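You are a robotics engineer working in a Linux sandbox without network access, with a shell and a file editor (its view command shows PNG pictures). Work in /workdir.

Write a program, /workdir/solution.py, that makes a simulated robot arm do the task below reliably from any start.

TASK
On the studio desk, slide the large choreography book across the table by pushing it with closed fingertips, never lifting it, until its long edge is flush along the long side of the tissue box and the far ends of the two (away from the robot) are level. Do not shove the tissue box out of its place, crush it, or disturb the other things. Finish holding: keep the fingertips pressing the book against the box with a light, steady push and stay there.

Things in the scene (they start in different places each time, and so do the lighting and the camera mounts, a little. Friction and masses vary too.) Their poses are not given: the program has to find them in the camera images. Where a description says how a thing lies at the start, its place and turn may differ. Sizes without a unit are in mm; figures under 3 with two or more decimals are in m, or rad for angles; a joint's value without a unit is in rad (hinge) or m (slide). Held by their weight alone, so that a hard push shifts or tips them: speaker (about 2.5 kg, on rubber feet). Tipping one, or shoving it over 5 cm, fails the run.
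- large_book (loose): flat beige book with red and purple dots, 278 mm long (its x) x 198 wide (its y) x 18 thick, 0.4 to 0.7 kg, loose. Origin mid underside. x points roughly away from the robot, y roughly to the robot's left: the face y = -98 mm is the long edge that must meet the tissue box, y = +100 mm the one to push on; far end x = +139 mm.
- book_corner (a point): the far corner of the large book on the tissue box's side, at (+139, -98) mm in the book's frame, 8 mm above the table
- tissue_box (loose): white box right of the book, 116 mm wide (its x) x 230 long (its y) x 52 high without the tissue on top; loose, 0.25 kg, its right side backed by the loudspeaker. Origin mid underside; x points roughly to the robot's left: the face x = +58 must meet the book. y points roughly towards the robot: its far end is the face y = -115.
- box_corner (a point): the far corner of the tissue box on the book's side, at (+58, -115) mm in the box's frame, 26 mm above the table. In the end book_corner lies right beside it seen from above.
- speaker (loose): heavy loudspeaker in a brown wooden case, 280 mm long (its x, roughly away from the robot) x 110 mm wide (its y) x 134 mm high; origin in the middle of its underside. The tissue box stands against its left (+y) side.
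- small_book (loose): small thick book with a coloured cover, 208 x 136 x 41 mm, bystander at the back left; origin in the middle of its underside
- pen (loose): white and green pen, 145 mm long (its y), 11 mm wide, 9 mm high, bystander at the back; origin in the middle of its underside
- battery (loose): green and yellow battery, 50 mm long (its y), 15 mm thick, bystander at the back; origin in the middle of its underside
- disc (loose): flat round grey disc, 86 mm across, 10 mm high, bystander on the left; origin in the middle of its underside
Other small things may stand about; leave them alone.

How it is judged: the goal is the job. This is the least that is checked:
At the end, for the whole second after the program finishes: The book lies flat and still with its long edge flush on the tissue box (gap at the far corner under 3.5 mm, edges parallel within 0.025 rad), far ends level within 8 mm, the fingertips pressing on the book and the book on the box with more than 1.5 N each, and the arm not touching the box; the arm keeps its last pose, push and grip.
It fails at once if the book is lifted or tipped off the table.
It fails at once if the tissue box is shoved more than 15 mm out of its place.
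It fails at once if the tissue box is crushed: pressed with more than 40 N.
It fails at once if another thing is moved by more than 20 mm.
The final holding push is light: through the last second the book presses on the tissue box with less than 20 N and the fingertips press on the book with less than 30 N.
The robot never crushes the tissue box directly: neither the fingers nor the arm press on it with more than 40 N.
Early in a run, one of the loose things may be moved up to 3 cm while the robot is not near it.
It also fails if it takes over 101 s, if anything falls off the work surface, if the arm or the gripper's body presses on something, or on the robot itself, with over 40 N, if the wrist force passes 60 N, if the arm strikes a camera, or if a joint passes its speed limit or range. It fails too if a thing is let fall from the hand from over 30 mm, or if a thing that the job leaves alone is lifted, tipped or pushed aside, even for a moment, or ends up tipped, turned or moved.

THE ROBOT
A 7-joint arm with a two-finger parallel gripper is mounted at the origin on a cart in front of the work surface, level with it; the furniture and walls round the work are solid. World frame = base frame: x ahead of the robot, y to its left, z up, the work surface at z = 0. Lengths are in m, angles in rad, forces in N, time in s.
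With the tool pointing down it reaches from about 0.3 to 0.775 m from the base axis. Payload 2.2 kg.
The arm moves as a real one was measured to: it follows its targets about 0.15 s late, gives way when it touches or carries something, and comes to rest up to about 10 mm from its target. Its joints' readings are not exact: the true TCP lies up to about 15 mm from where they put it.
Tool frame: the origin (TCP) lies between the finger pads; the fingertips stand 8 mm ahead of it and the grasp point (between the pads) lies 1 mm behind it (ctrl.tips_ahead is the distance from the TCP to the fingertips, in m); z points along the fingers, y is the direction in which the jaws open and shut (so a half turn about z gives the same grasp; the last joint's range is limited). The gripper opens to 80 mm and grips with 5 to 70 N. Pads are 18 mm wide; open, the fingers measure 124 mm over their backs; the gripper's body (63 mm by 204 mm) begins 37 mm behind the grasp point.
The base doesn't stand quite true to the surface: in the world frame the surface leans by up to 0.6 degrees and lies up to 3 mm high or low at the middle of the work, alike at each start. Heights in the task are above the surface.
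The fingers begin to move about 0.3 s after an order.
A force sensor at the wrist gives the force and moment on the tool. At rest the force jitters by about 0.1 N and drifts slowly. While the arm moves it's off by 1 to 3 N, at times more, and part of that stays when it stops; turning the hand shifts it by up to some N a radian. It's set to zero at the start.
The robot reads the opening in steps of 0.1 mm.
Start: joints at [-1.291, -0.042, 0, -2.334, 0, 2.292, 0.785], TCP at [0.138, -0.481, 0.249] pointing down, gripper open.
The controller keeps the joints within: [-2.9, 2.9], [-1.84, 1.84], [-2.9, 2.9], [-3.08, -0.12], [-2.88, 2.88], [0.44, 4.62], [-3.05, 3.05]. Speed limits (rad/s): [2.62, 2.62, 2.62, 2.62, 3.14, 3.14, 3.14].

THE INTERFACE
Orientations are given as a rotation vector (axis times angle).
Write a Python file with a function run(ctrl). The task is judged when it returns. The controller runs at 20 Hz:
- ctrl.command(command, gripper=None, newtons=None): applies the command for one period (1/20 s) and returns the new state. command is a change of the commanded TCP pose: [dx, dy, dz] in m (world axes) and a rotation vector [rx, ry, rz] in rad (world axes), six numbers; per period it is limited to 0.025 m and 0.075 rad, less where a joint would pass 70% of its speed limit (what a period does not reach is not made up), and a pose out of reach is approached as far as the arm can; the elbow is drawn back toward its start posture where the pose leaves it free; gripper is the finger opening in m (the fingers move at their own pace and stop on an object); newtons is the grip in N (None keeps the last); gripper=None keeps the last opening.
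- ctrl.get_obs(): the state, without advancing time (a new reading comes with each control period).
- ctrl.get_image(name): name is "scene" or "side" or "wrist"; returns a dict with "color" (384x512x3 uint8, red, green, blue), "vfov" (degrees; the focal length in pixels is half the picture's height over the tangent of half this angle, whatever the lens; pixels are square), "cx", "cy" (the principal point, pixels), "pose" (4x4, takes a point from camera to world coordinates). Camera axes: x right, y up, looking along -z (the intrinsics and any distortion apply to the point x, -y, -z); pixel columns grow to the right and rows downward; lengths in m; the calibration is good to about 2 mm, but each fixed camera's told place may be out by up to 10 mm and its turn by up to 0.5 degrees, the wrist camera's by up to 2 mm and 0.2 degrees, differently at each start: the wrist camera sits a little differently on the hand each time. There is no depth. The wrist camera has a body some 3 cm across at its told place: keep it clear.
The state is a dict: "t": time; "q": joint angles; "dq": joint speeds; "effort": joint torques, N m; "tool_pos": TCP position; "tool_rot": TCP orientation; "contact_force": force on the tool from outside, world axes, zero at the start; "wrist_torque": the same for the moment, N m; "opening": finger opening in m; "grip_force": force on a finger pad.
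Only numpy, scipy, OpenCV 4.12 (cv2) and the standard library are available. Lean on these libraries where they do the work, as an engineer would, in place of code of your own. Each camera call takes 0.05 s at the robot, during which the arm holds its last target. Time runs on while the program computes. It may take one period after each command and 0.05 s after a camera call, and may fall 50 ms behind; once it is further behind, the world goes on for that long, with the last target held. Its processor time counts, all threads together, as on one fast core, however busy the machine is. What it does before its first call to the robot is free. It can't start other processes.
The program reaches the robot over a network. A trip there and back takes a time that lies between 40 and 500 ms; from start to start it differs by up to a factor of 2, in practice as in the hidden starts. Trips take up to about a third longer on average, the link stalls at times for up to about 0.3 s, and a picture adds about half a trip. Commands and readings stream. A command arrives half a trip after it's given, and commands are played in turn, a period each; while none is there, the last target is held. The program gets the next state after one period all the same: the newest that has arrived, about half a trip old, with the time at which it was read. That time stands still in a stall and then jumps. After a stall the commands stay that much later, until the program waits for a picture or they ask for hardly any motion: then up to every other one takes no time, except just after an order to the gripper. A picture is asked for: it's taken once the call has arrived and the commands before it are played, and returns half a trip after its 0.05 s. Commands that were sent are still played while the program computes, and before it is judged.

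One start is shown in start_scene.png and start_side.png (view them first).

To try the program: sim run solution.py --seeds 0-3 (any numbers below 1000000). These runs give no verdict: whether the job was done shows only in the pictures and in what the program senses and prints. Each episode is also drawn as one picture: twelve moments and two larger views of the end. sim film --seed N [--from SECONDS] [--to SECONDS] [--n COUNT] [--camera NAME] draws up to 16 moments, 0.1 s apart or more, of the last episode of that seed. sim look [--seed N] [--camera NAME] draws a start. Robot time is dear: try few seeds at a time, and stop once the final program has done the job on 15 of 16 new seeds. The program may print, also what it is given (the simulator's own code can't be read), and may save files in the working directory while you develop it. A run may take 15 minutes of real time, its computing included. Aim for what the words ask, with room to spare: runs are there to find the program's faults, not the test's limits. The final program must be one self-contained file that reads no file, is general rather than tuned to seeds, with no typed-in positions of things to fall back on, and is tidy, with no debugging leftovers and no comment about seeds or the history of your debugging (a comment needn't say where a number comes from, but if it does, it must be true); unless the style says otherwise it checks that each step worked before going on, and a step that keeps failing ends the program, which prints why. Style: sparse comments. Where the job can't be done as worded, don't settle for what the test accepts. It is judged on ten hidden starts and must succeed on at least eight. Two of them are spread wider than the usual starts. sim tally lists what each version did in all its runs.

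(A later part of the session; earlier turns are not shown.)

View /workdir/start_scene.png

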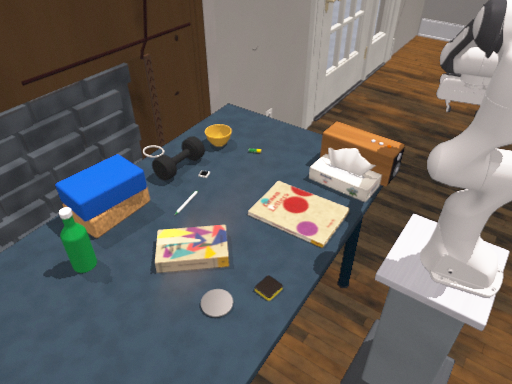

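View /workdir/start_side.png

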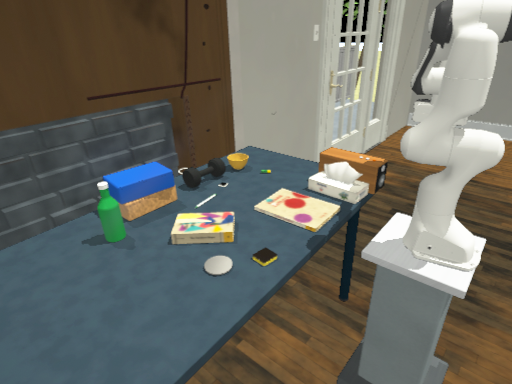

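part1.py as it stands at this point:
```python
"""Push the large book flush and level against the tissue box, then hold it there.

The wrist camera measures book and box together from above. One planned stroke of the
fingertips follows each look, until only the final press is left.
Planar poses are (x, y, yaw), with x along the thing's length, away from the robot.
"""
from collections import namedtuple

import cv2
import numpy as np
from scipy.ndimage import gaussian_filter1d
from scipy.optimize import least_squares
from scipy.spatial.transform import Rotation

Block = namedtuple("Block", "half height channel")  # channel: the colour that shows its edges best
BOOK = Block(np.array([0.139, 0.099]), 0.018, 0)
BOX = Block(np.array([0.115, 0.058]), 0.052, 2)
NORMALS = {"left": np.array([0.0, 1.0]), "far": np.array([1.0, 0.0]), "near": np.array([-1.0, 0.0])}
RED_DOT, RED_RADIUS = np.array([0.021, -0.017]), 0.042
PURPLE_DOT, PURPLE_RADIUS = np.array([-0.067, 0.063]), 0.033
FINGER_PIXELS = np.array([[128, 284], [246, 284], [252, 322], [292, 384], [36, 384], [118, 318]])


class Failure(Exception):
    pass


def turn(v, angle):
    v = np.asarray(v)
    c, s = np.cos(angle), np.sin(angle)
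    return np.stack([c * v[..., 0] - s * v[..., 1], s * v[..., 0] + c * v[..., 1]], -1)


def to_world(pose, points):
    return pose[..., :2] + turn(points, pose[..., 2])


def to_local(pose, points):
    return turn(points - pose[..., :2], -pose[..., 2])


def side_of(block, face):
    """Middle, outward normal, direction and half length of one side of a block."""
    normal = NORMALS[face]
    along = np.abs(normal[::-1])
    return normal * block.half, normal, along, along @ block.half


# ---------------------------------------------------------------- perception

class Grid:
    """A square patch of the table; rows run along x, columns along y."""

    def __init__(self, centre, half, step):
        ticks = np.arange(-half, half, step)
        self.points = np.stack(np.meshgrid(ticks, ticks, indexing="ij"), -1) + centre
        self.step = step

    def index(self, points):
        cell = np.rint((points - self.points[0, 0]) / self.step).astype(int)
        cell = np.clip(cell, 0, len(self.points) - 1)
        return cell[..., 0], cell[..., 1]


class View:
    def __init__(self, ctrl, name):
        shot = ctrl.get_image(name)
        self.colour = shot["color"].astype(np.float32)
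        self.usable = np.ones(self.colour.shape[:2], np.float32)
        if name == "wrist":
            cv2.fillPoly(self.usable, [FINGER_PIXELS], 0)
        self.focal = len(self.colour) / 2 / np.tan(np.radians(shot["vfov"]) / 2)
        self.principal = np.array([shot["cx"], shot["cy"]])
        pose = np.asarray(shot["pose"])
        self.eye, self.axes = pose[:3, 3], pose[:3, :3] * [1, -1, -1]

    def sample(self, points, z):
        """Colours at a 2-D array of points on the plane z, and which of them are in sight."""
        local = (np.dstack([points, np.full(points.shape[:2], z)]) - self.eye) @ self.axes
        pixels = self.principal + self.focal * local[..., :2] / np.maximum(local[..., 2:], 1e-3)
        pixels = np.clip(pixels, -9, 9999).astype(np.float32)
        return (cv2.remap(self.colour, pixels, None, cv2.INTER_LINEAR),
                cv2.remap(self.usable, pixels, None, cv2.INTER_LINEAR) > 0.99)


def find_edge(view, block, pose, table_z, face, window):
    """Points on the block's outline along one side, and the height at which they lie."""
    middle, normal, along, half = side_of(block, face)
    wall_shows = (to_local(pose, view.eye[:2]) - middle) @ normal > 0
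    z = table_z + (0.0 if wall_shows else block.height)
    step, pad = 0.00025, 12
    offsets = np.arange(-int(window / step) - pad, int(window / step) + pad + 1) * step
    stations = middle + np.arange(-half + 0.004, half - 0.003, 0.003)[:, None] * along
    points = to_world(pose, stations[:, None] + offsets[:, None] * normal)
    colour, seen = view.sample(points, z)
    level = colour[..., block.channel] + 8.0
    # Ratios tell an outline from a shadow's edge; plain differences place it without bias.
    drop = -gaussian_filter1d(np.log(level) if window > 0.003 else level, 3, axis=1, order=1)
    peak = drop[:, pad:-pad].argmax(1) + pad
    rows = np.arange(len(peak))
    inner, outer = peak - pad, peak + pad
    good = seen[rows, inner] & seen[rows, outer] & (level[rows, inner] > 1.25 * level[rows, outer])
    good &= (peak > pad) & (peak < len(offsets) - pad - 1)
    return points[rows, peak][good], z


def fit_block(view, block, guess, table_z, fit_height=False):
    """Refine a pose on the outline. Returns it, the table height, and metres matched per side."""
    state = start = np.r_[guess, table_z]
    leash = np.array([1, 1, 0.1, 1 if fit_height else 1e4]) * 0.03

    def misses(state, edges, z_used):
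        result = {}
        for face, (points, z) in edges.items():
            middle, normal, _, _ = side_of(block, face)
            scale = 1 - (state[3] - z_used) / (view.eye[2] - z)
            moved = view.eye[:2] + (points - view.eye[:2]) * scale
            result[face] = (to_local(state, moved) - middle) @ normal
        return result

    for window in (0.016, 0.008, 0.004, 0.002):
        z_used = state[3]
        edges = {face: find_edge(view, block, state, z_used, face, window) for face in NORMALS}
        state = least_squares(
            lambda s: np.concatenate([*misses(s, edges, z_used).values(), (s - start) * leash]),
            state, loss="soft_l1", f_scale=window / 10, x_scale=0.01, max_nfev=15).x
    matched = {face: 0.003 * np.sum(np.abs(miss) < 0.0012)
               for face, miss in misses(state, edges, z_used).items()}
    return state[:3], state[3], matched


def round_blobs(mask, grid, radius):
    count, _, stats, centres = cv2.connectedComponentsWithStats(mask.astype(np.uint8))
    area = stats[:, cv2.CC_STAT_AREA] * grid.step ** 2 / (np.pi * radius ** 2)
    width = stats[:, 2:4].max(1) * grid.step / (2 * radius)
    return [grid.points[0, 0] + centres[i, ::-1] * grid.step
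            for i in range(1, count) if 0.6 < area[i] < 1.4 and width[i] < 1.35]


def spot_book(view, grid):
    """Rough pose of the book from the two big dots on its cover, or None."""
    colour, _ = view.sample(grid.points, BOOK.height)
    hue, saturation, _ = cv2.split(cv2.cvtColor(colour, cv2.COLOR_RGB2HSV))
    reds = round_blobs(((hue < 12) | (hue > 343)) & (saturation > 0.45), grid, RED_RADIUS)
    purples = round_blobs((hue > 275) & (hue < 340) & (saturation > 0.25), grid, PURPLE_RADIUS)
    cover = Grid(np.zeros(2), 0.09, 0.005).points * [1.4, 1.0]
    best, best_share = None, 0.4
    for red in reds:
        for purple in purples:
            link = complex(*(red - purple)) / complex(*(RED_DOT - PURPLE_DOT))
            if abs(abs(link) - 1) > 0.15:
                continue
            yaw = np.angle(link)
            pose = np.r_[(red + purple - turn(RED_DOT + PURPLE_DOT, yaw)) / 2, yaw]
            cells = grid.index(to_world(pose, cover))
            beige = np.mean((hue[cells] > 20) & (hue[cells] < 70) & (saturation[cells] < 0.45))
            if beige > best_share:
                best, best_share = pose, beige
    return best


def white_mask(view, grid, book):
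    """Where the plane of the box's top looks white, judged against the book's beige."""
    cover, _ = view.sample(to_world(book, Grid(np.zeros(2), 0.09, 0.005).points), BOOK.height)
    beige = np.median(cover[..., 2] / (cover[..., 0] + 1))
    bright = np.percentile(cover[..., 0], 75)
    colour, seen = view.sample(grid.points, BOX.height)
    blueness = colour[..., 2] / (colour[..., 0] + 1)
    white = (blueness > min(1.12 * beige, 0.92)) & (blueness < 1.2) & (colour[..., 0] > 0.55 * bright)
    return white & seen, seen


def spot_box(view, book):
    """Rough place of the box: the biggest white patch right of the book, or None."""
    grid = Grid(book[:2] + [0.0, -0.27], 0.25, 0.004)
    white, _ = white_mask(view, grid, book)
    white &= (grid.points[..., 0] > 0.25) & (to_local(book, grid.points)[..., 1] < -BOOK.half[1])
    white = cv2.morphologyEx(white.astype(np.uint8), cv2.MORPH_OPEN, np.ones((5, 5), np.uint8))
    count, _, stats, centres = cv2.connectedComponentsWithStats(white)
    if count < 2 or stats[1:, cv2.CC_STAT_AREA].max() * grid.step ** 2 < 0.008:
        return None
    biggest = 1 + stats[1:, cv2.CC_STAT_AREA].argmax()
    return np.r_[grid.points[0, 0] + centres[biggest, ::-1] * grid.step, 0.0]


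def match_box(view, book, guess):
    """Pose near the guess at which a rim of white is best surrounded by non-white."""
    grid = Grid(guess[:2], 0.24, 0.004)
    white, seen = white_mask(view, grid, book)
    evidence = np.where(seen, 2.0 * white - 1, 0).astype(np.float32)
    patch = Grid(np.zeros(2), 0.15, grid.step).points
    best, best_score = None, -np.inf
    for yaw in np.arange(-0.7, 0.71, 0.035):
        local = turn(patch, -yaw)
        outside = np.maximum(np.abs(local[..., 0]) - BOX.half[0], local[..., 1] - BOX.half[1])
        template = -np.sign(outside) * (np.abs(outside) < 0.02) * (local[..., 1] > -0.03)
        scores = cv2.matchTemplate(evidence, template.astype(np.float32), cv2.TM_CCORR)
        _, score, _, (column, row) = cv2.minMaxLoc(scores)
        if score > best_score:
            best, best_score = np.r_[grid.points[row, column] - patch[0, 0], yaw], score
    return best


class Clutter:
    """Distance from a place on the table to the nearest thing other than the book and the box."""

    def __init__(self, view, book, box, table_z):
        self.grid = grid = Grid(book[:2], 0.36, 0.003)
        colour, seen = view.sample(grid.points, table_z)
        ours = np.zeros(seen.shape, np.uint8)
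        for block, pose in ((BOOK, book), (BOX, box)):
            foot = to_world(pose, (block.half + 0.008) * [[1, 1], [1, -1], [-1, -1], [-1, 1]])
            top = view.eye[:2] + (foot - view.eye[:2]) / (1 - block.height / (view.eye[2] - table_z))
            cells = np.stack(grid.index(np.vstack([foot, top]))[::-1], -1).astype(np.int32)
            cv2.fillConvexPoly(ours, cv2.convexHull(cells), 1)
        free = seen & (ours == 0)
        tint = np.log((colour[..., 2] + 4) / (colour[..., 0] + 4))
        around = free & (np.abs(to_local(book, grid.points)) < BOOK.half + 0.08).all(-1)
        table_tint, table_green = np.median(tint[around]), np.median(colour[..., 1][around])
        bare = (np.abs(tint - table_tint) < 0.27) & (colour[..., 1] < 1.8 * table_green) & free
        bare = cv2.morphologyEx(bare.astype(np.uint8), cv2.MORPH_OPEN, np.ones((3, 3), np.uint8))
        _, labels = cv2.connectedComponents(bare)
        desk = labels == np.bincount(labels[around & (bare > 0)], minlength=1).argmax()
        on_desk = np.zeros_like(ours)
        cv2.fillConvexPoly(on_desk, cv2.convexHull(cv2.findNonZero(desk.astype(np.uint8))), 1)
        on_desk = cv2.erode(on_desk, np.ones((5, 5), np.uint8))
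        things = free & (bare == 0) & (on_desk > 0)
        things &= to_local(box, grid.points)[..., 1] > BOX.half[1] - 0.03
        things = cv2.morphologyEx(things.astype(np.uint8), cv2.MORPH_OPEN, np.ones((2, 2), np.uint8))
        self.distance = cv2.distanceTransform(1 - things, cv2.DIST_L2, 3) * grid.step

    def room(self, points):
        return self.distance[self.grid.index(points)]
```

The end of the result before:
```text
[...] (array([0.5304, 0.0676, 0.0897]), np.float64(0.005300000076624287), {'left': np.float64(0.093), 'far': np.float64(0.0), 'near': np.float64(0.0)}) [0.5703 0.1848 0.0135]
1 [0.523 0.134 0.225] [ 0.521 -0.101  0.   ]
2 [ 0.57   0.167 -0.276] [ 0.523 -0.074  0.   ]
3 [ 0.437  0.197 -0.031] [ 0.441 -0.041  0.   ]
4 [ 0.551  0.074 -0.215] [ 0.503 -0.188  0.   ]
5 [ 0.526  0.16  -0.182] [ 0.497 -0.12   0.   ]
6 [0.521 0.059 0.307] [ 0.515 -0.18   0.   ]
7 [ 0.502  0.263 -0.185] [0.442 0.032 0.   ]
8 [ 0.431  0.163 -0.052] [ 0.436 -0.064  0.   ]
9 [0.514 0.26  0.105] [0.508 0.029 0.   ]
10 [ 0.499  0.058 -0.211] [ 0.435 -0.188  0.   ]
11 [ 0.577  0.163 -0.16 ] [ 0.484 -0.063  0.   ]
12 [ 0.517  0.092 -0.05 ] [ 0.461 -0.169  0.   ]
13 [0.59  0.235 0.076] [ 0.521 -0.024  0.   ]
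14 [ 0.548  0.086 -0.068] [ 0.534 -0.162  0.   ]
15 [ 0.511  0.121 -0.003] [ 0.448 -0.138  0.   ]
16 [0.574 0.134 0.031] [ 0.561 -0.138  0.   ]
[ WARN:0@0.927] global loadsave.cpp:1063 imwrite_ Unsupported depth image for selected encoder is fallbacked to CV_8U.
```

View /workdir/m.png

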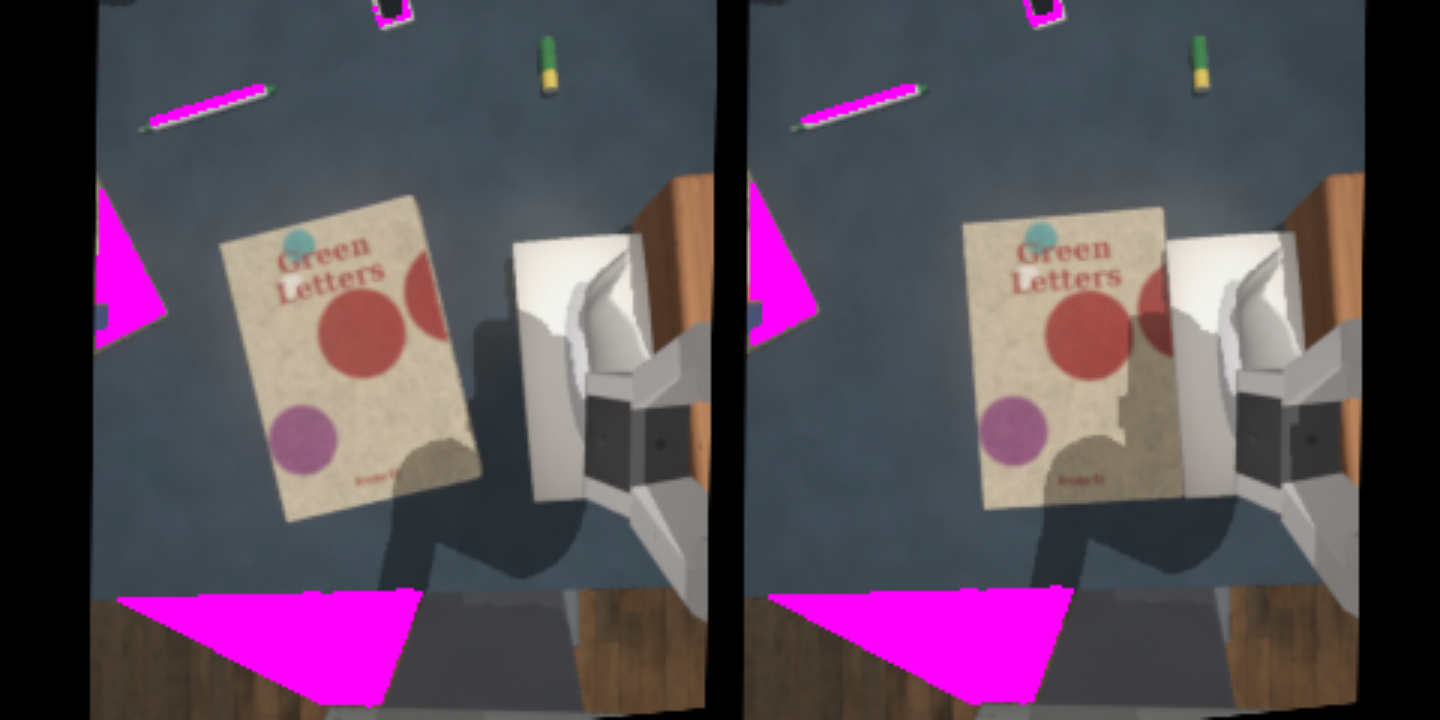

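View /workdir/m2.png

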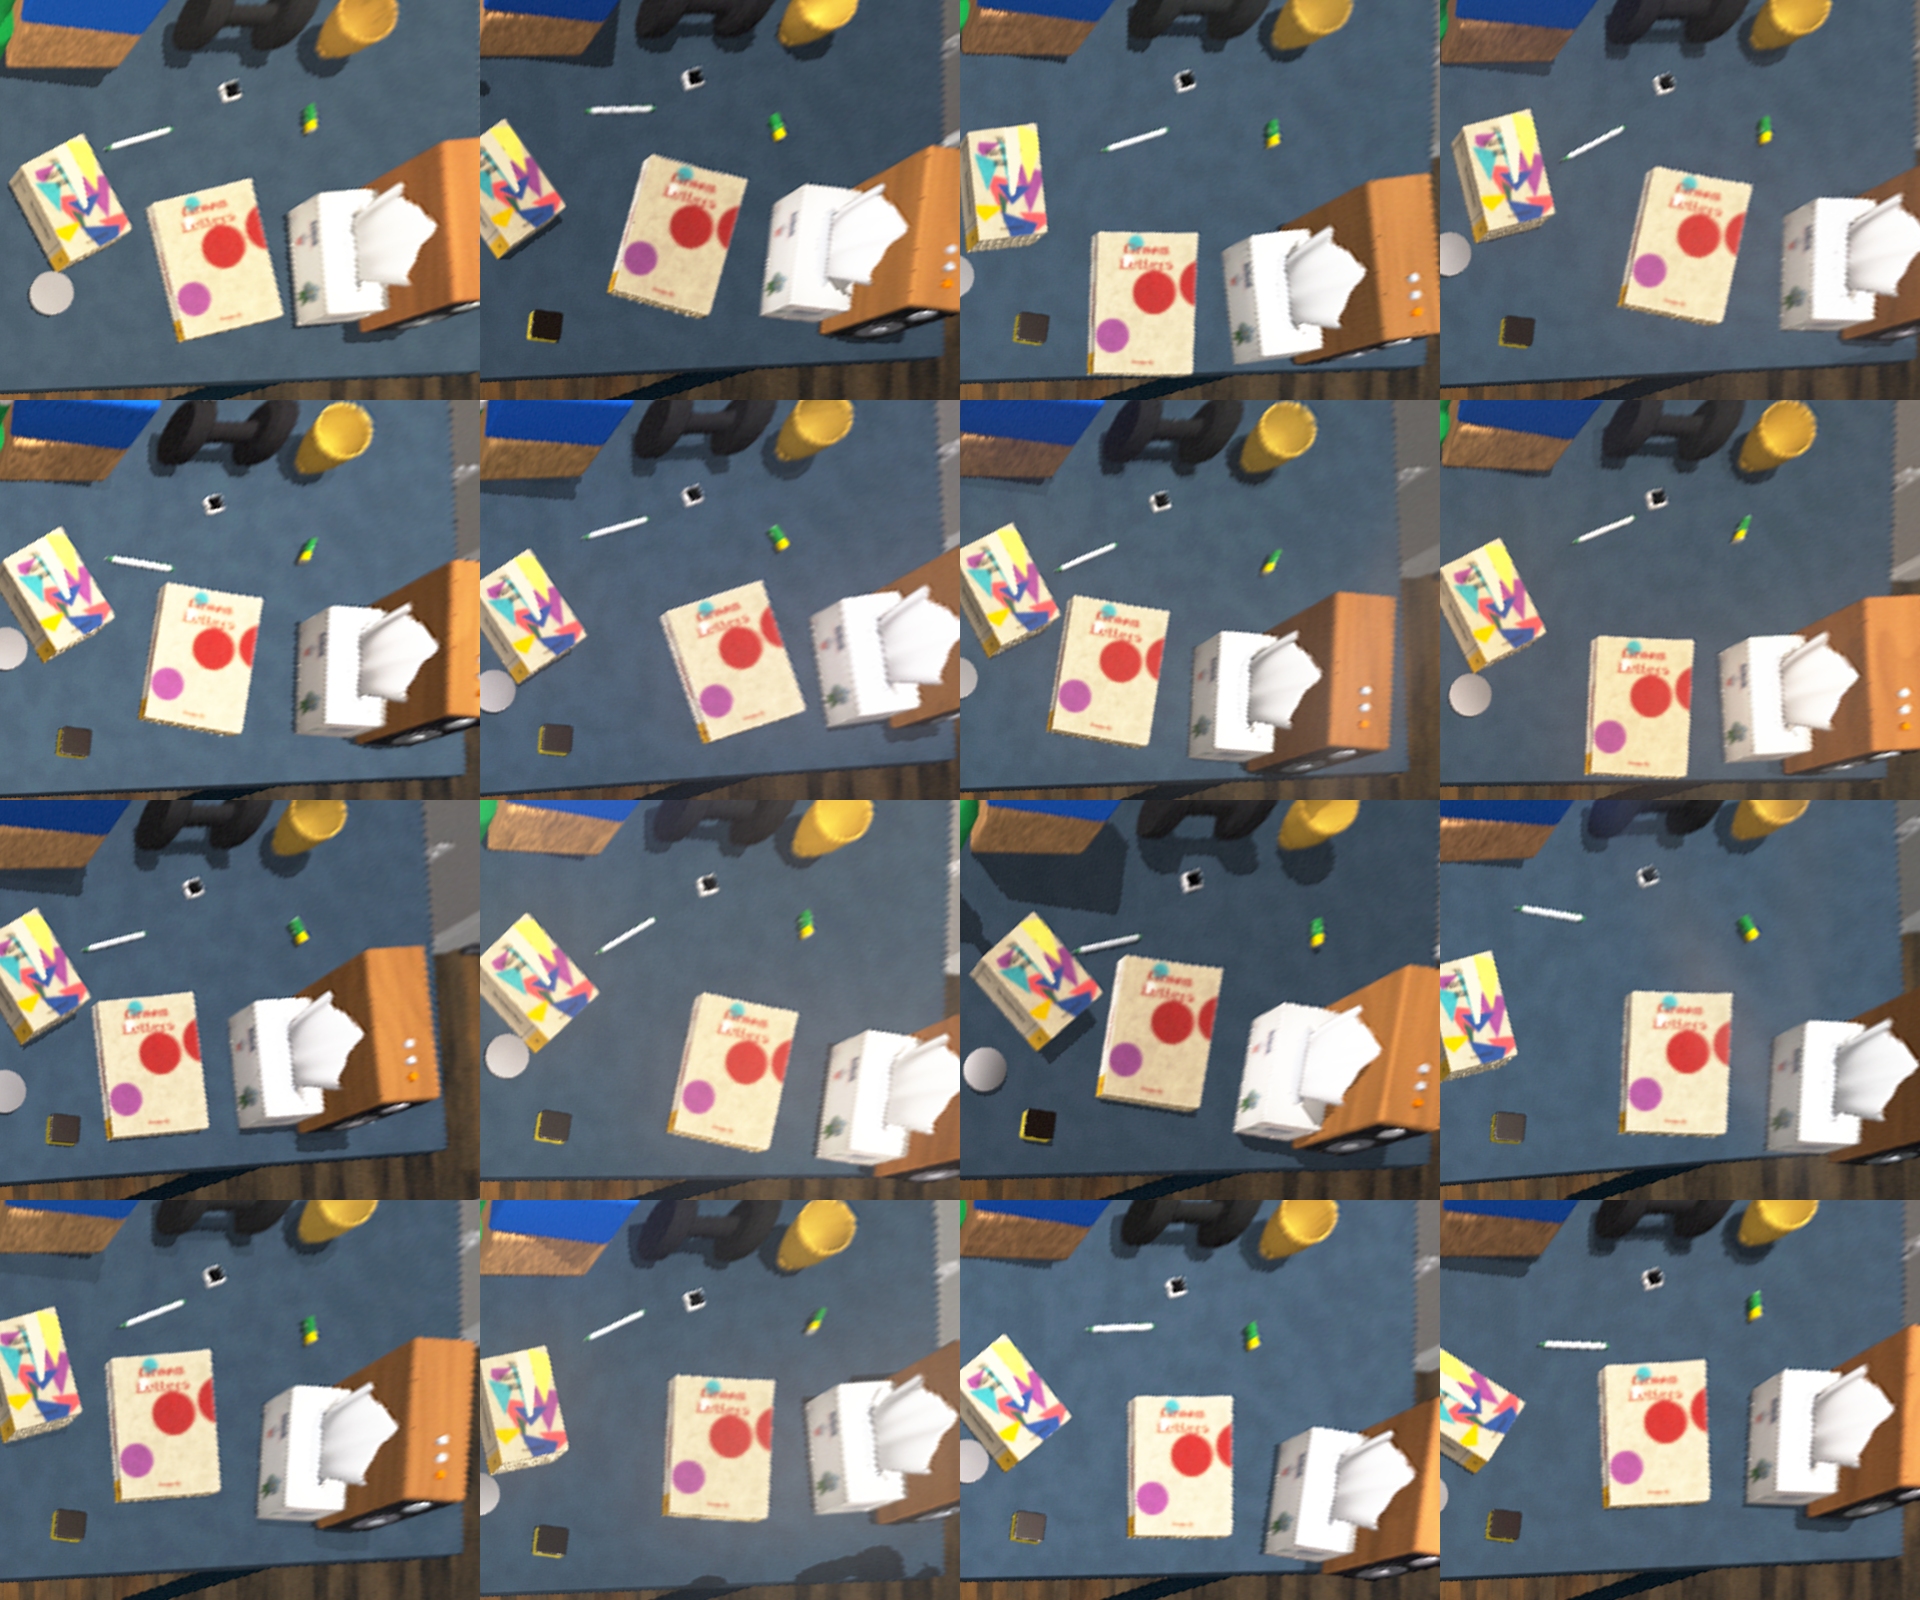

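```bash
cd /workdir; python3 - <<'E'
s=open('part1.py').read()
a=s.index('        bare = cv2.morphologyEx(bare'); b=s.index('        things = cv2.morphologyEx(things')
s=s[:a]+'''        things = free & ~bare & (grid.points[..., 0] > REACH[0] + 0.03)  # nearer in is the floor
        things &= to_local(box, grid.points)[..., 1] > BOX.half[1] - 0.03
'''+s[b:]
s=s.replace("(np.abs(tint - table_tint) < 0.27) & (colour[..., 1] < 1.8 * table_green) & free","(np.abs(tint - table_tint) < 0.27) & (colour[..., 1] < 1.8 * table_green)")
s=s.replace("np.ones((2, 2), np.uint8))\n","np.ones((3, 3), np.uint8))\n").replace("Grid(book[:2], 0.36, 0.003)","Grid(book[:2], 0.36, 0.002)")
s=s.replace('''    def __init__(self, ctrl, name):
        shot = ctrl.get_image(name)
''','''    def __init__(self, shot, name):
''')
s=s.replace("table_z, fit_height=False):","table_z, fit_height, search=0.016):").replace("(0.016, 0.008, 0.004, 0.002)","(search, 0.008, 0.004, 0.002)")
s=s.replace('''[118, 318]])
''','''[118, 318]])

PERIOD = 0.05
REACH = (0.29, 0.78)
CAMERA_IN_TOOL = np.array([0.08, 0.02, -0.085])
TIP_REACH = {"left": 0.012, "far": 0.012, "near": 0.012}  # TCP to the book's side at contact
STANDOFF = 0.012
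HOVER_HEIGHT = 0.045  # of the fingertips above the table
PUSH_HEIGHT = 0.007
PUSH_SPEED = 0.04
STIFFNESS = 1000.0
SEAT_FORCE, HOLD_FORCE, STOP_FORCE = 8.0, 11.0, 15.0
FRICTION_RADIUS = 0.09  # the book's friction moment over its friction force
BACKED_SPAN = (-0.065, 0.115)  # stretch of the goal's long side that the box safely backs
HOLD_SPOT = 0.024
LEVEL_AIM, LEVEL_SHORT_OF_TIME = 0.003, 0.006
LAST_STROKE_START, DEADLINE = 66.0, 97.0
''')
open('head.py','w').write(s)
E
cat > tail.py <<'E'


# ---------------------------------------------------------------- planning

# The goal frame is the book's wanted pose. Scene.error is the book's pose in that frame.
Scene = namedtuple("Scene", "book box goal error clutter")
# path: poses of the TCP in the goal frame, the first at contact; end: the book's pose afterwards.
Stroke = namedtuple("Stroke", "face contact path end seats")


def level_of(error):
    """How far the book's far corner stands beyond the box's."""
    return to_world(error, BOOK.half * [1, -1])[..., 0] - BOOK.half[0]


def gaps_of(error):
    """Gaps to the box at the near and the far end of the stretch the two share."""
    gaps = []
    for x in (np.maximum(error[..., 0] - BOOK.half[0], BOOK.half[0] - 2 * BOX.half[0]),
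              np.minimum(error[..., 0], 0.0) + BOOK.half[0]):
        gaps.append(error[..., 1] + (x - error[..., 0]) * np.tan(error[..., 2])
                    + BOOK.half[1] * (1 - 1 / np.cos(error[..., 2])))
    return np.stack(gaps, -1)


def in_reach(points):
    radius = np.linalg.norm(points, axis=-1)
    return (radius > REACH[0]) & (radius < REACH[1])


def slide(start, contact, heading, normal, step, count):
    """Quasi-static straight pushes without slip: book poses and force slants, step by step."""
    poses, slants = [np.tile(start, (len(contact), 1))], []
    lever = turn(contact, np.pi / 2)
    for _ in range(count):
        tip = turn(heading, -poses[-1][:, 2]) * step
        spin = (lever * tip).sum(1) / (FRICTION_RADIUS ** 2 + (contact ** 2).sum(1))
        shift = tip - spin[:, None] * lever
        slants.append(np.arccos(np.clip(-shift @ normal / np.linalg.norm(shift, axis=1), -1, 1)))
        poses.append(poses[-1] + np.c_[turn(shift, poses[-1][:, 2]), spin])
    return np.array(poses[1:]), np.maximum.accumulate(slants)


def plan_stroke(scene, face, final=False):
    """The best straight push on one side of the book, or None if none is possible."""
    middle, normal, along, half = side_of(BOOK, face)
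    start = scene.error - [0, min(gaps_of(scene.error).min(), 0), 0]
    spots = [HOLD_SPOT] if final else np.arange(0.02 - half, half - 0.019, 0.004)
    angles = [-start[2]] if final else np.arange(-0.6, 0.61, 0.03)
    spots, angles = (a.ravel() for a in np.meshgrid(spots, angles))
    contact = middle + spots[:, None] * along
    poses, slants = slide(start, contact, turn(-normal, angles + start[2]), normal, 0.002, 100)
    gap, level, yaw = gaps_of(poses).min(-1), level_of(poses), poses[..., 2]
    tips = to_world(poses, contact + TIP_REACH[face] * normal)

    entry = to_world(scene.book, contact + (TIP_REACH[face] + STANDOFF) * normal)
    entry_room = scene.clutter.room(entry)
    rim = [[1, 1], [1, 0.5], [1, 0], [1, -0.5], [1, -1], [0.5, 1], [0, 1], [-0.5, 1], [-1, 1], [-1, 0], [-1, -1]]
    rim_room = np.min([scene.clutter.room(to_world(scene.goal, to_world(poses[::3], point)))
                       for point in BOOK.half * rim], 0).repeat(3, 0)[:len(poses)]
    rim_room = np.minimum.accumulate(rim_room)
    allowed = in_reach(entry) & in_reach(to_world(scene.goal, tips)) & (slants < 0.45)
    allowed &= (entry_room > 0.018) & (rim_room >= min(0.012, rim_room[0].max() - 0.003))
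    cost = (slants / 0.3) ** 2 + (np.maximum(0.035 - entry_room, 0) / 0.005) ** 2
    cost += (np.maximum(0.025 - rim_room, 0) / 0.008) ** 2

    if face == "left":
        touched = np.maximum.accumulate(gap <= 0)
        allowed[1:] &= ~touched[:-1]
        backed = (level + spots > BACKED_SPAN[0]) & (level + spots < BACKED_SPAN[1])
        seats = touched & backed
        if final:
            allowed = seats & (np.cumsum(seats, 0) == 1)
        miss = level - 0.002
        cost += (yaw / 0.04) ** 2 + np.abs(miss) / np.where(miss > 0, 0.01, 0.005) + (spots / 0.15) ** 2
        cost += np.where(seats, 0, 14 + np.abs(gap) / 0.02)
    else:
        seats = np.zeros(gap.shape, bool)
        hand = 0.102 * np.abs(np.sin(yaw)) + 0.04
        allowed &= (np.minimum.accumulate(gap) > -0.002) & (tips[..., 1] - hand > -BOOK.half[1])
        cost += (level / 0.004) ** 2 + (yaw / 0.02) ** 2 + (spots / 0.03) ** 2
        cost += np.abs(gap - 0.003) / (0.002 + 0.2 * gaps_of(start).min())
    if not allowed.any():
        return None
    k, i = np.unravel_index(np.where(allowed, cost, np.inf).argmin(), cost.shape)

    tip = contact[i] + TIP_REACH[face] * normal
    way = [start, poses[k, i]]
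    if seats[k, i]:
        way.append(np.array([level[k, i], 0.0, 0.0]))
    elif face != "left" and abs(level[k, i]) < 0.005:
        way[-1] = way[-1] - [level[k, i], 0.0, 0.0]
    path = np.array([np.r_[to_world(pose, tip), pose[2]] for pose in way])
    path[0, :2] = to_world(scene.error, tip)
    return Stroke(face, contact[i], path, way[-1], bool(seats[k, i]))


def is_beside_box(error, slack=1.0):
    return abs(error[2]) < 0.035 * slack and gaps_of(error).max() < 0.015 * slack


def next_stroke(scene):
    level = level_of(scene.error)
    end = "far" if level > 0 else "near"
    faces = ["left", end]
    if abs(level) > 0.08 or (abs(level) > LEVEL_AIM and is_beside_box(scene.error, 1.5)):
        faces.reverse()
    for face in faces:
        stroke = plan_stroke(scene, face)
        if stroke is not None:
            return stroke
    raise Failure("no side of the book can be pushed without touching other things")


# ---------------------------------------------------------------- motion

def hand(yaw, lean=0.0):
    """Fingers down, jaws along the direction yaw, the camera on the left."""
    return Rotation.from_euler("xzxz", [np.pi, np.pi / 2, lean, yaw])


class Arm:
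    def __init__(self, ctrl):
        self.ctrl = ctrl
        self.state = ctrl.get_obs()
        self.target = self.pos.copy()
        self.rotation = Rotation.from_rotvec(self.state["tool_rot"])
        self.tare = np.zeros(3)
        self.picture_times = []
        self.state = ctrl.command(np.zeros(6), gripper=0.0)

    @property
    def pos(self):
        return np.asarray(self.state["tool_pos"])

    @property
    def force(self):
        return self.state["contact_force"] - self.tare

    @property
    def time(self):
        return self.state["t"]

    @property
    def lag(self):
        """Time from a command to its showing in the readings. A picture takes 1.5 trips."""
        return 0.2 + np.median(self.picture_times[1:] or [0.7]) / 1.5

    def step(self, target=None, rotation=None):
        target = self.target if target is None else target
        rotation = self.rotation if rotation is None else rotation
        change = np.r_[target - self.target, (rotation * self.rotation.inv()).as_rotvec()]
        self.state = self.ctrl.command(change)
        self.target, self.rotation = np.array(target), rotation
        if self.time > DEADLINE:
            raise Failure("out of time")

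    def glide(self, target, rotation=None, speed=0.25):
        """Smooth straight move at the given mean speed."""
        start, facing = self.target, self.rotation
        swing = np.zeros(3) if rotation is None else (rotation * facing.inv()).as_rotvec()
        distance = np.linalg.norm(target - start)
        seconds = max(distance / speed, np.linalg.norm(swing) / 0.8, 1.6 * np.sqrt(distance), 0.15)
        for share in 0.5 - 0.5 * np.cos(np.linspace(0, np.pi, int(seconds / PERIOD) + 2)[1:]):
            self.step(start + share * (target - start), Rotation.from_rotvec(share * swing) * facing)

    def settle(self):
        """Wait until the readings show the arm at rest; returns the mean force."""
        began, history = self.time, []
        while self.time < began + 2.5:
            self.step()
            history.append((self.time, self.pos, self.force))
            recent = {t: (p, f) for t, p, f in history if t > self.time - 0.18}
            places, forces = zip(*recent.values())
            if self.time > began + self.lag + 0.1 and len(recent) > 2 and np.ptp(places, axis=0).max() < 0.0004:
                break
        return np.mean(forces, 0)

    def picture(self, name, pause=0.4):
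        for _ in range(round(pause / PERIOD)):
            self.step()
        shot = self.ctrl.get_image(name)
        asked, self.state = self.time, self.ctrl.get_obs()
        self.picture_times.append(self.time - asked)
        return View(shot, name)

    def feel_down(self, lowest):
        """Creep down until something is touched. Returns the TCP's height there, or None."""
        while self.target[2] > lowest:
            self.step(self.target - [0, 0, 0.016 * PERIOD])
            if self.force[2] > 2.5 and self.settle()[2] > 3.0:
                return self.pos[2]
        return self.pos[2] if self.settle()[2] > 3.0 else None

    def follow(self, path, z):
        """Run along planar poses, trimming height and sideways drift. Stops on a hard push."""
        lengths = np.r_[0, np.cumsum(np.linalg.norm(np.diff(path[:, :2], axis=0), axis=1) + 1e-6)]
        marks = np.linspace(0, lengths[-1], int(lengths[-1] / (PUSH_SPEED * PERIOD)) + 3)
        poses = np.stack([np.interp(marks, lengths, column) for column in path.T], 1)
        sideways = turn(np.gradient(poses[:, :2], axis=0), np.pi / 2)
        sideways /= np.linalg.norm(sideways, axis=1, keepdims=True) + 1e-9
        trim = self.target - np.r_[poses[0, :2], z]
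        for pose in poses[1:]:
            k = np.linalg.norm(poses[:, :2] - self.pos[:2], axis=1).argmin()
            drift = np.r_[sideways[k] * (sideways[k] @ (poses[k, :2] - self.pos[:2])), z - self.pos[2]]
            trim += 0.03 * np.clip(drift, -0.005, 0.005)
            self.step(np.r_[pose[:2], z] + trim, hand(pose[2]))
            if np.linalg.norm(self.force) > STOP_FORCE:
                self.glide(self.target - np.r_[turn(sideways[k], -np.pi / 2), 0] * 0.6 * PUSH_SPEED * self.lag)
                return False
        return True

    def advance_to(self, point, direction):
        """Make up in small steps what the arm falls short of a point, from one side only."""
        for _ in range(4):
            force = self.settle()
            short = (point - self.pos[:2]) @ direction
            if short < 0.0008 or np.linalg.norm(force) > HOLD_FORCE:
                return
            self.glide(self.target + np.r_[direction, 0] * min(short, 0.015), speed=0.025)

    def press(self, direction, newtons):
        """Lean along a direction until the push is about the given force."""
        for _ in range(8):
            lack = newtons + self.settle()[:2] @ direction
            if -3.5 < lack < 1.5:
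                return True
            self.glide(self.target + np.r_[direction, 0] * np.clip(lack / STIFFNESS, -0.008, 0.008), speed=0.025)
        return False


# ---------------------------------------------------------------- the job

class Job:
    def __init__(self, ctrl):
        self.arm = Arm(ctrl)
        self.tips_ahead = ctrl.tips_ahead
        self.book = self.box = None
        self.table_z = 0.0
        self.touches = []
        self.bias = np.zeros(2)  # where things are seen close up, less where they are seen from above
        self.doubted = False
        self.slack = dict.fromkeys(NORMALS, 0.0)  # learnt: how much further a side must be pushed

    def find_roughly(self):
        for name in ("scene", "side", "scene"):
            view = self.arm.picture(name, pause=0)
            self.book = spot_book(view, Grid(np.array([0.55, 0.0]), 0.6, 0.004))
            self.box = None if self.book is None else spot_box(view, self.book)
            if self.box is not None:
                return
        raise Failure("the fixed cameras do not show the book and the box")

    def survey(self):
        """Measure book and box from just over the box's left edge, where no walls show."""
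        for attempt in range(3):
            rotation = hand(self.box[2], lean=0.58)
            eye = np.r_[to_world(self.box, np.array([0.0, BOX.half[1] - 0.025])), 0.53 + 0.03 * attempt]
            self.arm.glide(eye - rotation.apply(CAMERA_IN_TOOL), rotation)
            view = self.arm.picture("wrist", pause=0.5)
            book = spot_book(view, Grid(self.book[:2], 0.3, 0.003))
            if book is None:
                continue
            book, table_z, book_seen = fit_block(view, BOOK, book, 0.0, True)
            box, _, box_seen = fit_block(view, BOX, match_box(view, book, self.box), table_z, True, 0.01)
            if box_seen["near"] < 0.02:
                box, _, box_seen = fit_block(view, BOX, box, table_z, False, 0.01)
            if box_seen["left"] < 0.1 or box_seen["far"] < 0.03:
                continue
            self.book, self.box = book, box
            if book_seen["left"] > 0.1 and min(book_seen["far"], book_seen["near"]) > 0.05:
                break
        else:
            raise Failure("the outlines of the book and the box cannot be made out")
        if not self.touches:
            self.table_z = table_z
        goal = np.r_[to_world(box, np.array([BOX.half[0] - BOOK.half[0], BOX.half[1] + BOOK.half[1]])), box[2]]
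        error = np.r_[to_local(goal, book[:2]), book[2] - box[2]]
        near, far = 1000 * gaps_of(error)
        print(f"{self.arm.time:5.1f} s  level {1000 * level_of(error):+.1f} mm, "
              f"gaps {near:.1f} / {far:.1f} mm, angle {error[2]:+.3f} rad")
        return Scene(book, box, goal, error, Clutter(view, book, box, table_z))

    def sight_side(self, view, scene, stroke):
        """Bias that puts the side to be pushed where a close view shows it, or None."""
        expected = scene.book + np.r_[self.bias, 0]
        book, _, seen = fit_block(view, BOOK, expected, self.table_z, False, 0.025)
        if seen[stroke.face] < 0.045 or abs(book[2] - expected[2]) > 0.06:
            return None
        shift = turn(to_world(book, stroke.contact) - to_world(expected, stroke.contact), -book[2])
        known = np.array([max(seen["far"], seen["near"]), seen["left"]]) >= 0.045
        return self.bias + turn(shift * known, book[2])

    def lower(self, spot):
        """Bring the fingertips down to pushing height. Returns the TCP's height, or None if blocked."""
        arm = self.arm
        known = [z for place, z in self.touches if np.linalg.norm(place - spot) < 0.07]
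        if known:
            self.table_z = known[-1]
        floor = self.table_z + self.tips_ahead
        aim = spot + np.clip(arm.target[:2] - arm.pos[:2], -0.008, 0.008)
        arm.tare = np.array(arm.state["contact_force"])
        arm.glide(np.r_[aim, arm.target[2]])
        arm.glide(np.r_[aim, floor + (PUSH_HEIGHT if known else 0.01)], speed=0.05)
        if not known:
            touch = arm.feel_down(floor - 0.018)
            if touch is not None:
                if touch > floor + 0.012:
                    return None
                floor, self.table_z = touch, touch - self.tips_ahead
                self.touches.append((spot, self.table_z))
            arm.glide(np.r_[aim, floor + PUSH_HEIGHT + 0.002])
        height = floor + PUSH_HEIGHT
        for _ in range(3):
            force = arm.settle()
            if force[2] > 4.0 and arm.pos[2] > height + 0.003:
                return None
            if abs(height - arm.pos[2]) < 0.003:
                break
            arm.glide(arm.target + [0, 0, height - arm.pos[2]])
        arm.tare = arm.tare + force
        return height

    def rise(self):
        self.arm.glide(np.r_[self.arm.target[:2], self.table_z + 0.075])

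    def push(self, scene, stroke, hold=False):
        """Carry out a stroke. Returns False if the book was not where it was expected."""
        arm, normal = self.arm, NORMALS[stroke.face]
        outward = turn(normal, scene.book[2])
        entry = to_world(scene.goal, stroke.path[0, :2]) + STANDOFF * outward
        arm.glide(np.r_[entry + self.bias, self.table_z + self.tips_ahead + HOVER_HEIGHT], hand(scene.book[2]))
        view = arm.picture("wrist", pause=0.6)
        bias = self.sight_side(view, scene, stroke)
        if bias is None or (np.linalg.norm(bias - self.bias) > 0.022 and not self.doubted):
            self.doubted = True
            print("the book is not where it was seen; looking again")
            self.rise()
            return False
        self.bias = bias
        height = self.lower(entry + bias)
        if height is None:
            print("something is under the fingertips; looking again")
            self.rise()
            return False
        bias = self.sight_side(view, scene, stroke)
        if bias is not None:
            self.bias = bias

        path = np.c_[to_world(scene.goal, stroke.path[:, :2]) + self.bias, scene.goal[2] + stroke.path[:, 2]]
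        inward = -turn(normal, path[-1, 2])
        finish = path[-1, :2] + self.slack[stroke.face] * inward
        path[-1, :2] = finish + (0.005 if stroke.seats else -0.002) * inward
        free = arm.follow(np.vstack([np.r_[arm.pos[:2], path[0, 2]], path]), height)
        if stroke.seats:
            if not arm.press(inward, HOLD_FORCE if hold else SEAT_FORCE):
                raise Failure("the box does not back the book with a steady force")
        elif free and stroke.face != "left":
            arm.advance_to(finish, inward)
        else:
            arm.settle()
        self.overrun = (arm.pos[:2] - finish) @ inward
        print(f"{arm.time:5.1f} s  pushed the {stroke.face} side with {-arm.force[:2] @ inward:.1f} N, "
              f"{1000 * self.overrun:+.1f} mm past the planned end")
        if not hold:
            self.let_go(inward)
        return True

    def let_go(self, inward):
        arm = self.arm
        arm.glide(arm.target - np.r_[inward, 0] * (max((arm.target - arm.pos)[:2] @ inward, 0) + 0.012))
        self.rise()

    def holds_flush(self, scene):
        """Check the final press: the book is parallel, as far in as it can go, and held steadily."""
        arm, inward = self.arm, turn([0.0, -1.0], scene.goal[2])
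        view = arm.picture("wrist", pause=0)
        book, _, seen = fit_block(view, BOOK, scene.goal + np.r_[self.bias, 0], self.table_z, False)
        angle = book[2] - scene.goal[2]
        pushes = []
        for _ in range(15):
            arm.step()
            pushes.append(-arm.force[:2] @ inward)
        print(f"{arm.time:5.1f} s  holding with {min(pushes):.1f} to {max(pushes):.1f} N, angle {angle:+.3f} rad")
        if (abs(self.overrun) < 0.01 and seen["left"] > 0.03 and abs(angle) < 0.035
                and HOLD_FORCE - 3 < min(pushes) and max(pushes) < HOLD_FORCE + 5):
            return True
        if arm.time > DEADLINE - 16:
            raise Failure("the final press could not be confirmed, and there is no time for another")
        self.let_go(inward)
        return False

    def work(self):
        arm = self.arm
        self.find_roughly()
        arm.glide(np.r_[turn(arm.target[:2], 0.45), 0.40], hand(-np.pi / 2))
        scene, setbacks = self.survey(), 0
        while setbacks < 4:
            late = arm.time > LAST_STROKE_START
            level = abs(level_of(scene.error))
            if level < (LEVEL_SHORT_OF_TIME if late else LEVEL_AIM) and is_beside_box(scene.error, 2 if late else 1):
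                stroke = plan_stroke(scene, "left", final=True)
                if stroke is None:
                    raise Failure("no final press is possible")
                if self.push(scene, stroke, hold=True) and self.holds_flush(scene):
                    print("done: the book is held against the box")
                    return
                scene, setbacks = self.survey(), setbacks + 1
                continue
            stroke = next_stroke(scene)
            pushed = self.push(scene, stroke)
            scene, setbacks = self.survey(), setbacks + (not pushed)
            if pushed and stroke.face != "left":
                normal = NORMALS[stroke.face]
                short = (to_world(scene.error, stroke.contact) - to_world(stroke.end, stroke.contact)) @ normal
                self.slack[stroke.face] += np.clip(short + self.overrun, -0.006, 0.006)
        raise Failure("the book could not be reached or seated in four tries")


def run(ctrl):
    try:
        Job(ctrl).work()
    except Failure as failure:
        print(f"stopped: {failure}")
E
cat head.py tail.py > solution.py
cat > dev.py <<'E'
import numpy as np, pickle, time, traceback
S={'__name__':'sol'}
exec(compile(open('/workdir/solution.py').read(),'solution.py','exec'),S)
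class W:
    def __init__(s,c): s.c=c; s.tips_ahead=c.tips_ahead; s.L=[]; s.D=[]; s.sum=np.array(c.get_obs()['tool_pos'])
    def get_obs(s): return s.c.get_obs()
    def command(s,cmd,**k):
        o=s.c.command(cmd,**k); s.sum=s.sum+cmd[:3]; s.L.append((s.sum,o)); return o
    def get_image(s,n):
        im=s.c.get_image(n); s.D.append((n,im,s.c.get_obs())); return im
def run(ctrl):
    np.set_printoptions(precision=4,suppress=True)
    w=W(ctrl); job=S['Job'](w)
    pu=job.push; lo=job.lower; ss=job.sight_side
    def push(scene,st,hold=False):
        print('   plan',st.face,'contact',st.contact,'end',st.end,'via',st.path[1],'seats',st.seats,'book',scene.book,'box',scene.box)
        r=pu(scene,st,hold); print('   bias',job.bias,'table',round(job.table_z,4),'slack',job.slack[st.face]); return r
    job.push=push
    try:
        job.work()
        t=job.arm.time
        S['DEADLINE']=200
        if t<92:
            for i in range(20): job.arm.step()
            print('   after 1 s force',job.arm.force,'tip height',job.arm.pos[2]-job.table_z-0.008)
            job.let_go(S['turn']([0.,-1.],job.box[2])); print('INSPECT'); job.survey(); print('   box',job.box)
    except Exception: print(traceback.format_exc()[-600:])
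    pickle.dump((w.D,w.L),open('/workdir/data/r%d.pkl'%int(time.time()*10),'wb'))
E
cat > t3.py <<'E'
from solution import *
import time
np.set_printoptions(precision=3,suppress=True)
print(hand(0.2,0.58).as_matrix(), hand(0).apply(CAMERA_IN_TOOL))
class Cl:
    def room(s,p): return np.full(p.shape[:-1],0.1)
goal=np.array([0.48,0.04,0.05])
for e in [(0.046,0.064,0.156),(0.07,0.08,-0.25),(0.1,0.08,0.25),(-0.03,0.06,-0.3),(0.02,0.1,0),(0.05,-0.002,0.003),(0.005,0.003,0.01),(-0.01,0,0),(0.03,0.07,0.45),(0.03,0.07,-0.45)]:
    e=np.array(e);print('start',e,gaps_of(e))
    for n in range(4):
        book=np.r_[to_world(goal,e[:2]),goal[2]+e[2]]
        sc=Scene(book,None,goal,e,Cl())
        if abs(level_of(e))<.003 and is_beside_box(e): print('   final',plan_stroke(sc,'left',True).path.ravel());break
        t=time.time();s=next_stroke(sc);print('  ',s.face,s.contact,s.path.ravel(),s.end,s.seats,round(time.time()-t,2));e=s.end
E
python3 t3.py
```

```text
Traceback (most recent call last):
  File "/workdir/t3.py", line 4, in <module>
    print(hand(0.2,0.58).as_matrix(), hand(0).apply(CAMERA_IN_TOOL))
          ~~~~^^^^^^^^^^
  File "/workdir/solution.py", line 361, in hand
    return Rotation.from_euler("xzxz", [np.pi, np.pi / 2, lean, yaw])
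           ~~~~~~~~~~~~~~~~~~~^^^^^^^^^^^^^^^^^^^^^^^^^^^^^^^^^^^^^^^
  File "scipy/spatial/transform/_rotation.pyx", line 1413, in scipy.spatial.transform._rotation.Rotation.from_euler
ValueError: Expected axis specification to be a non-empty string of upto 3 characters, got xzxz
```

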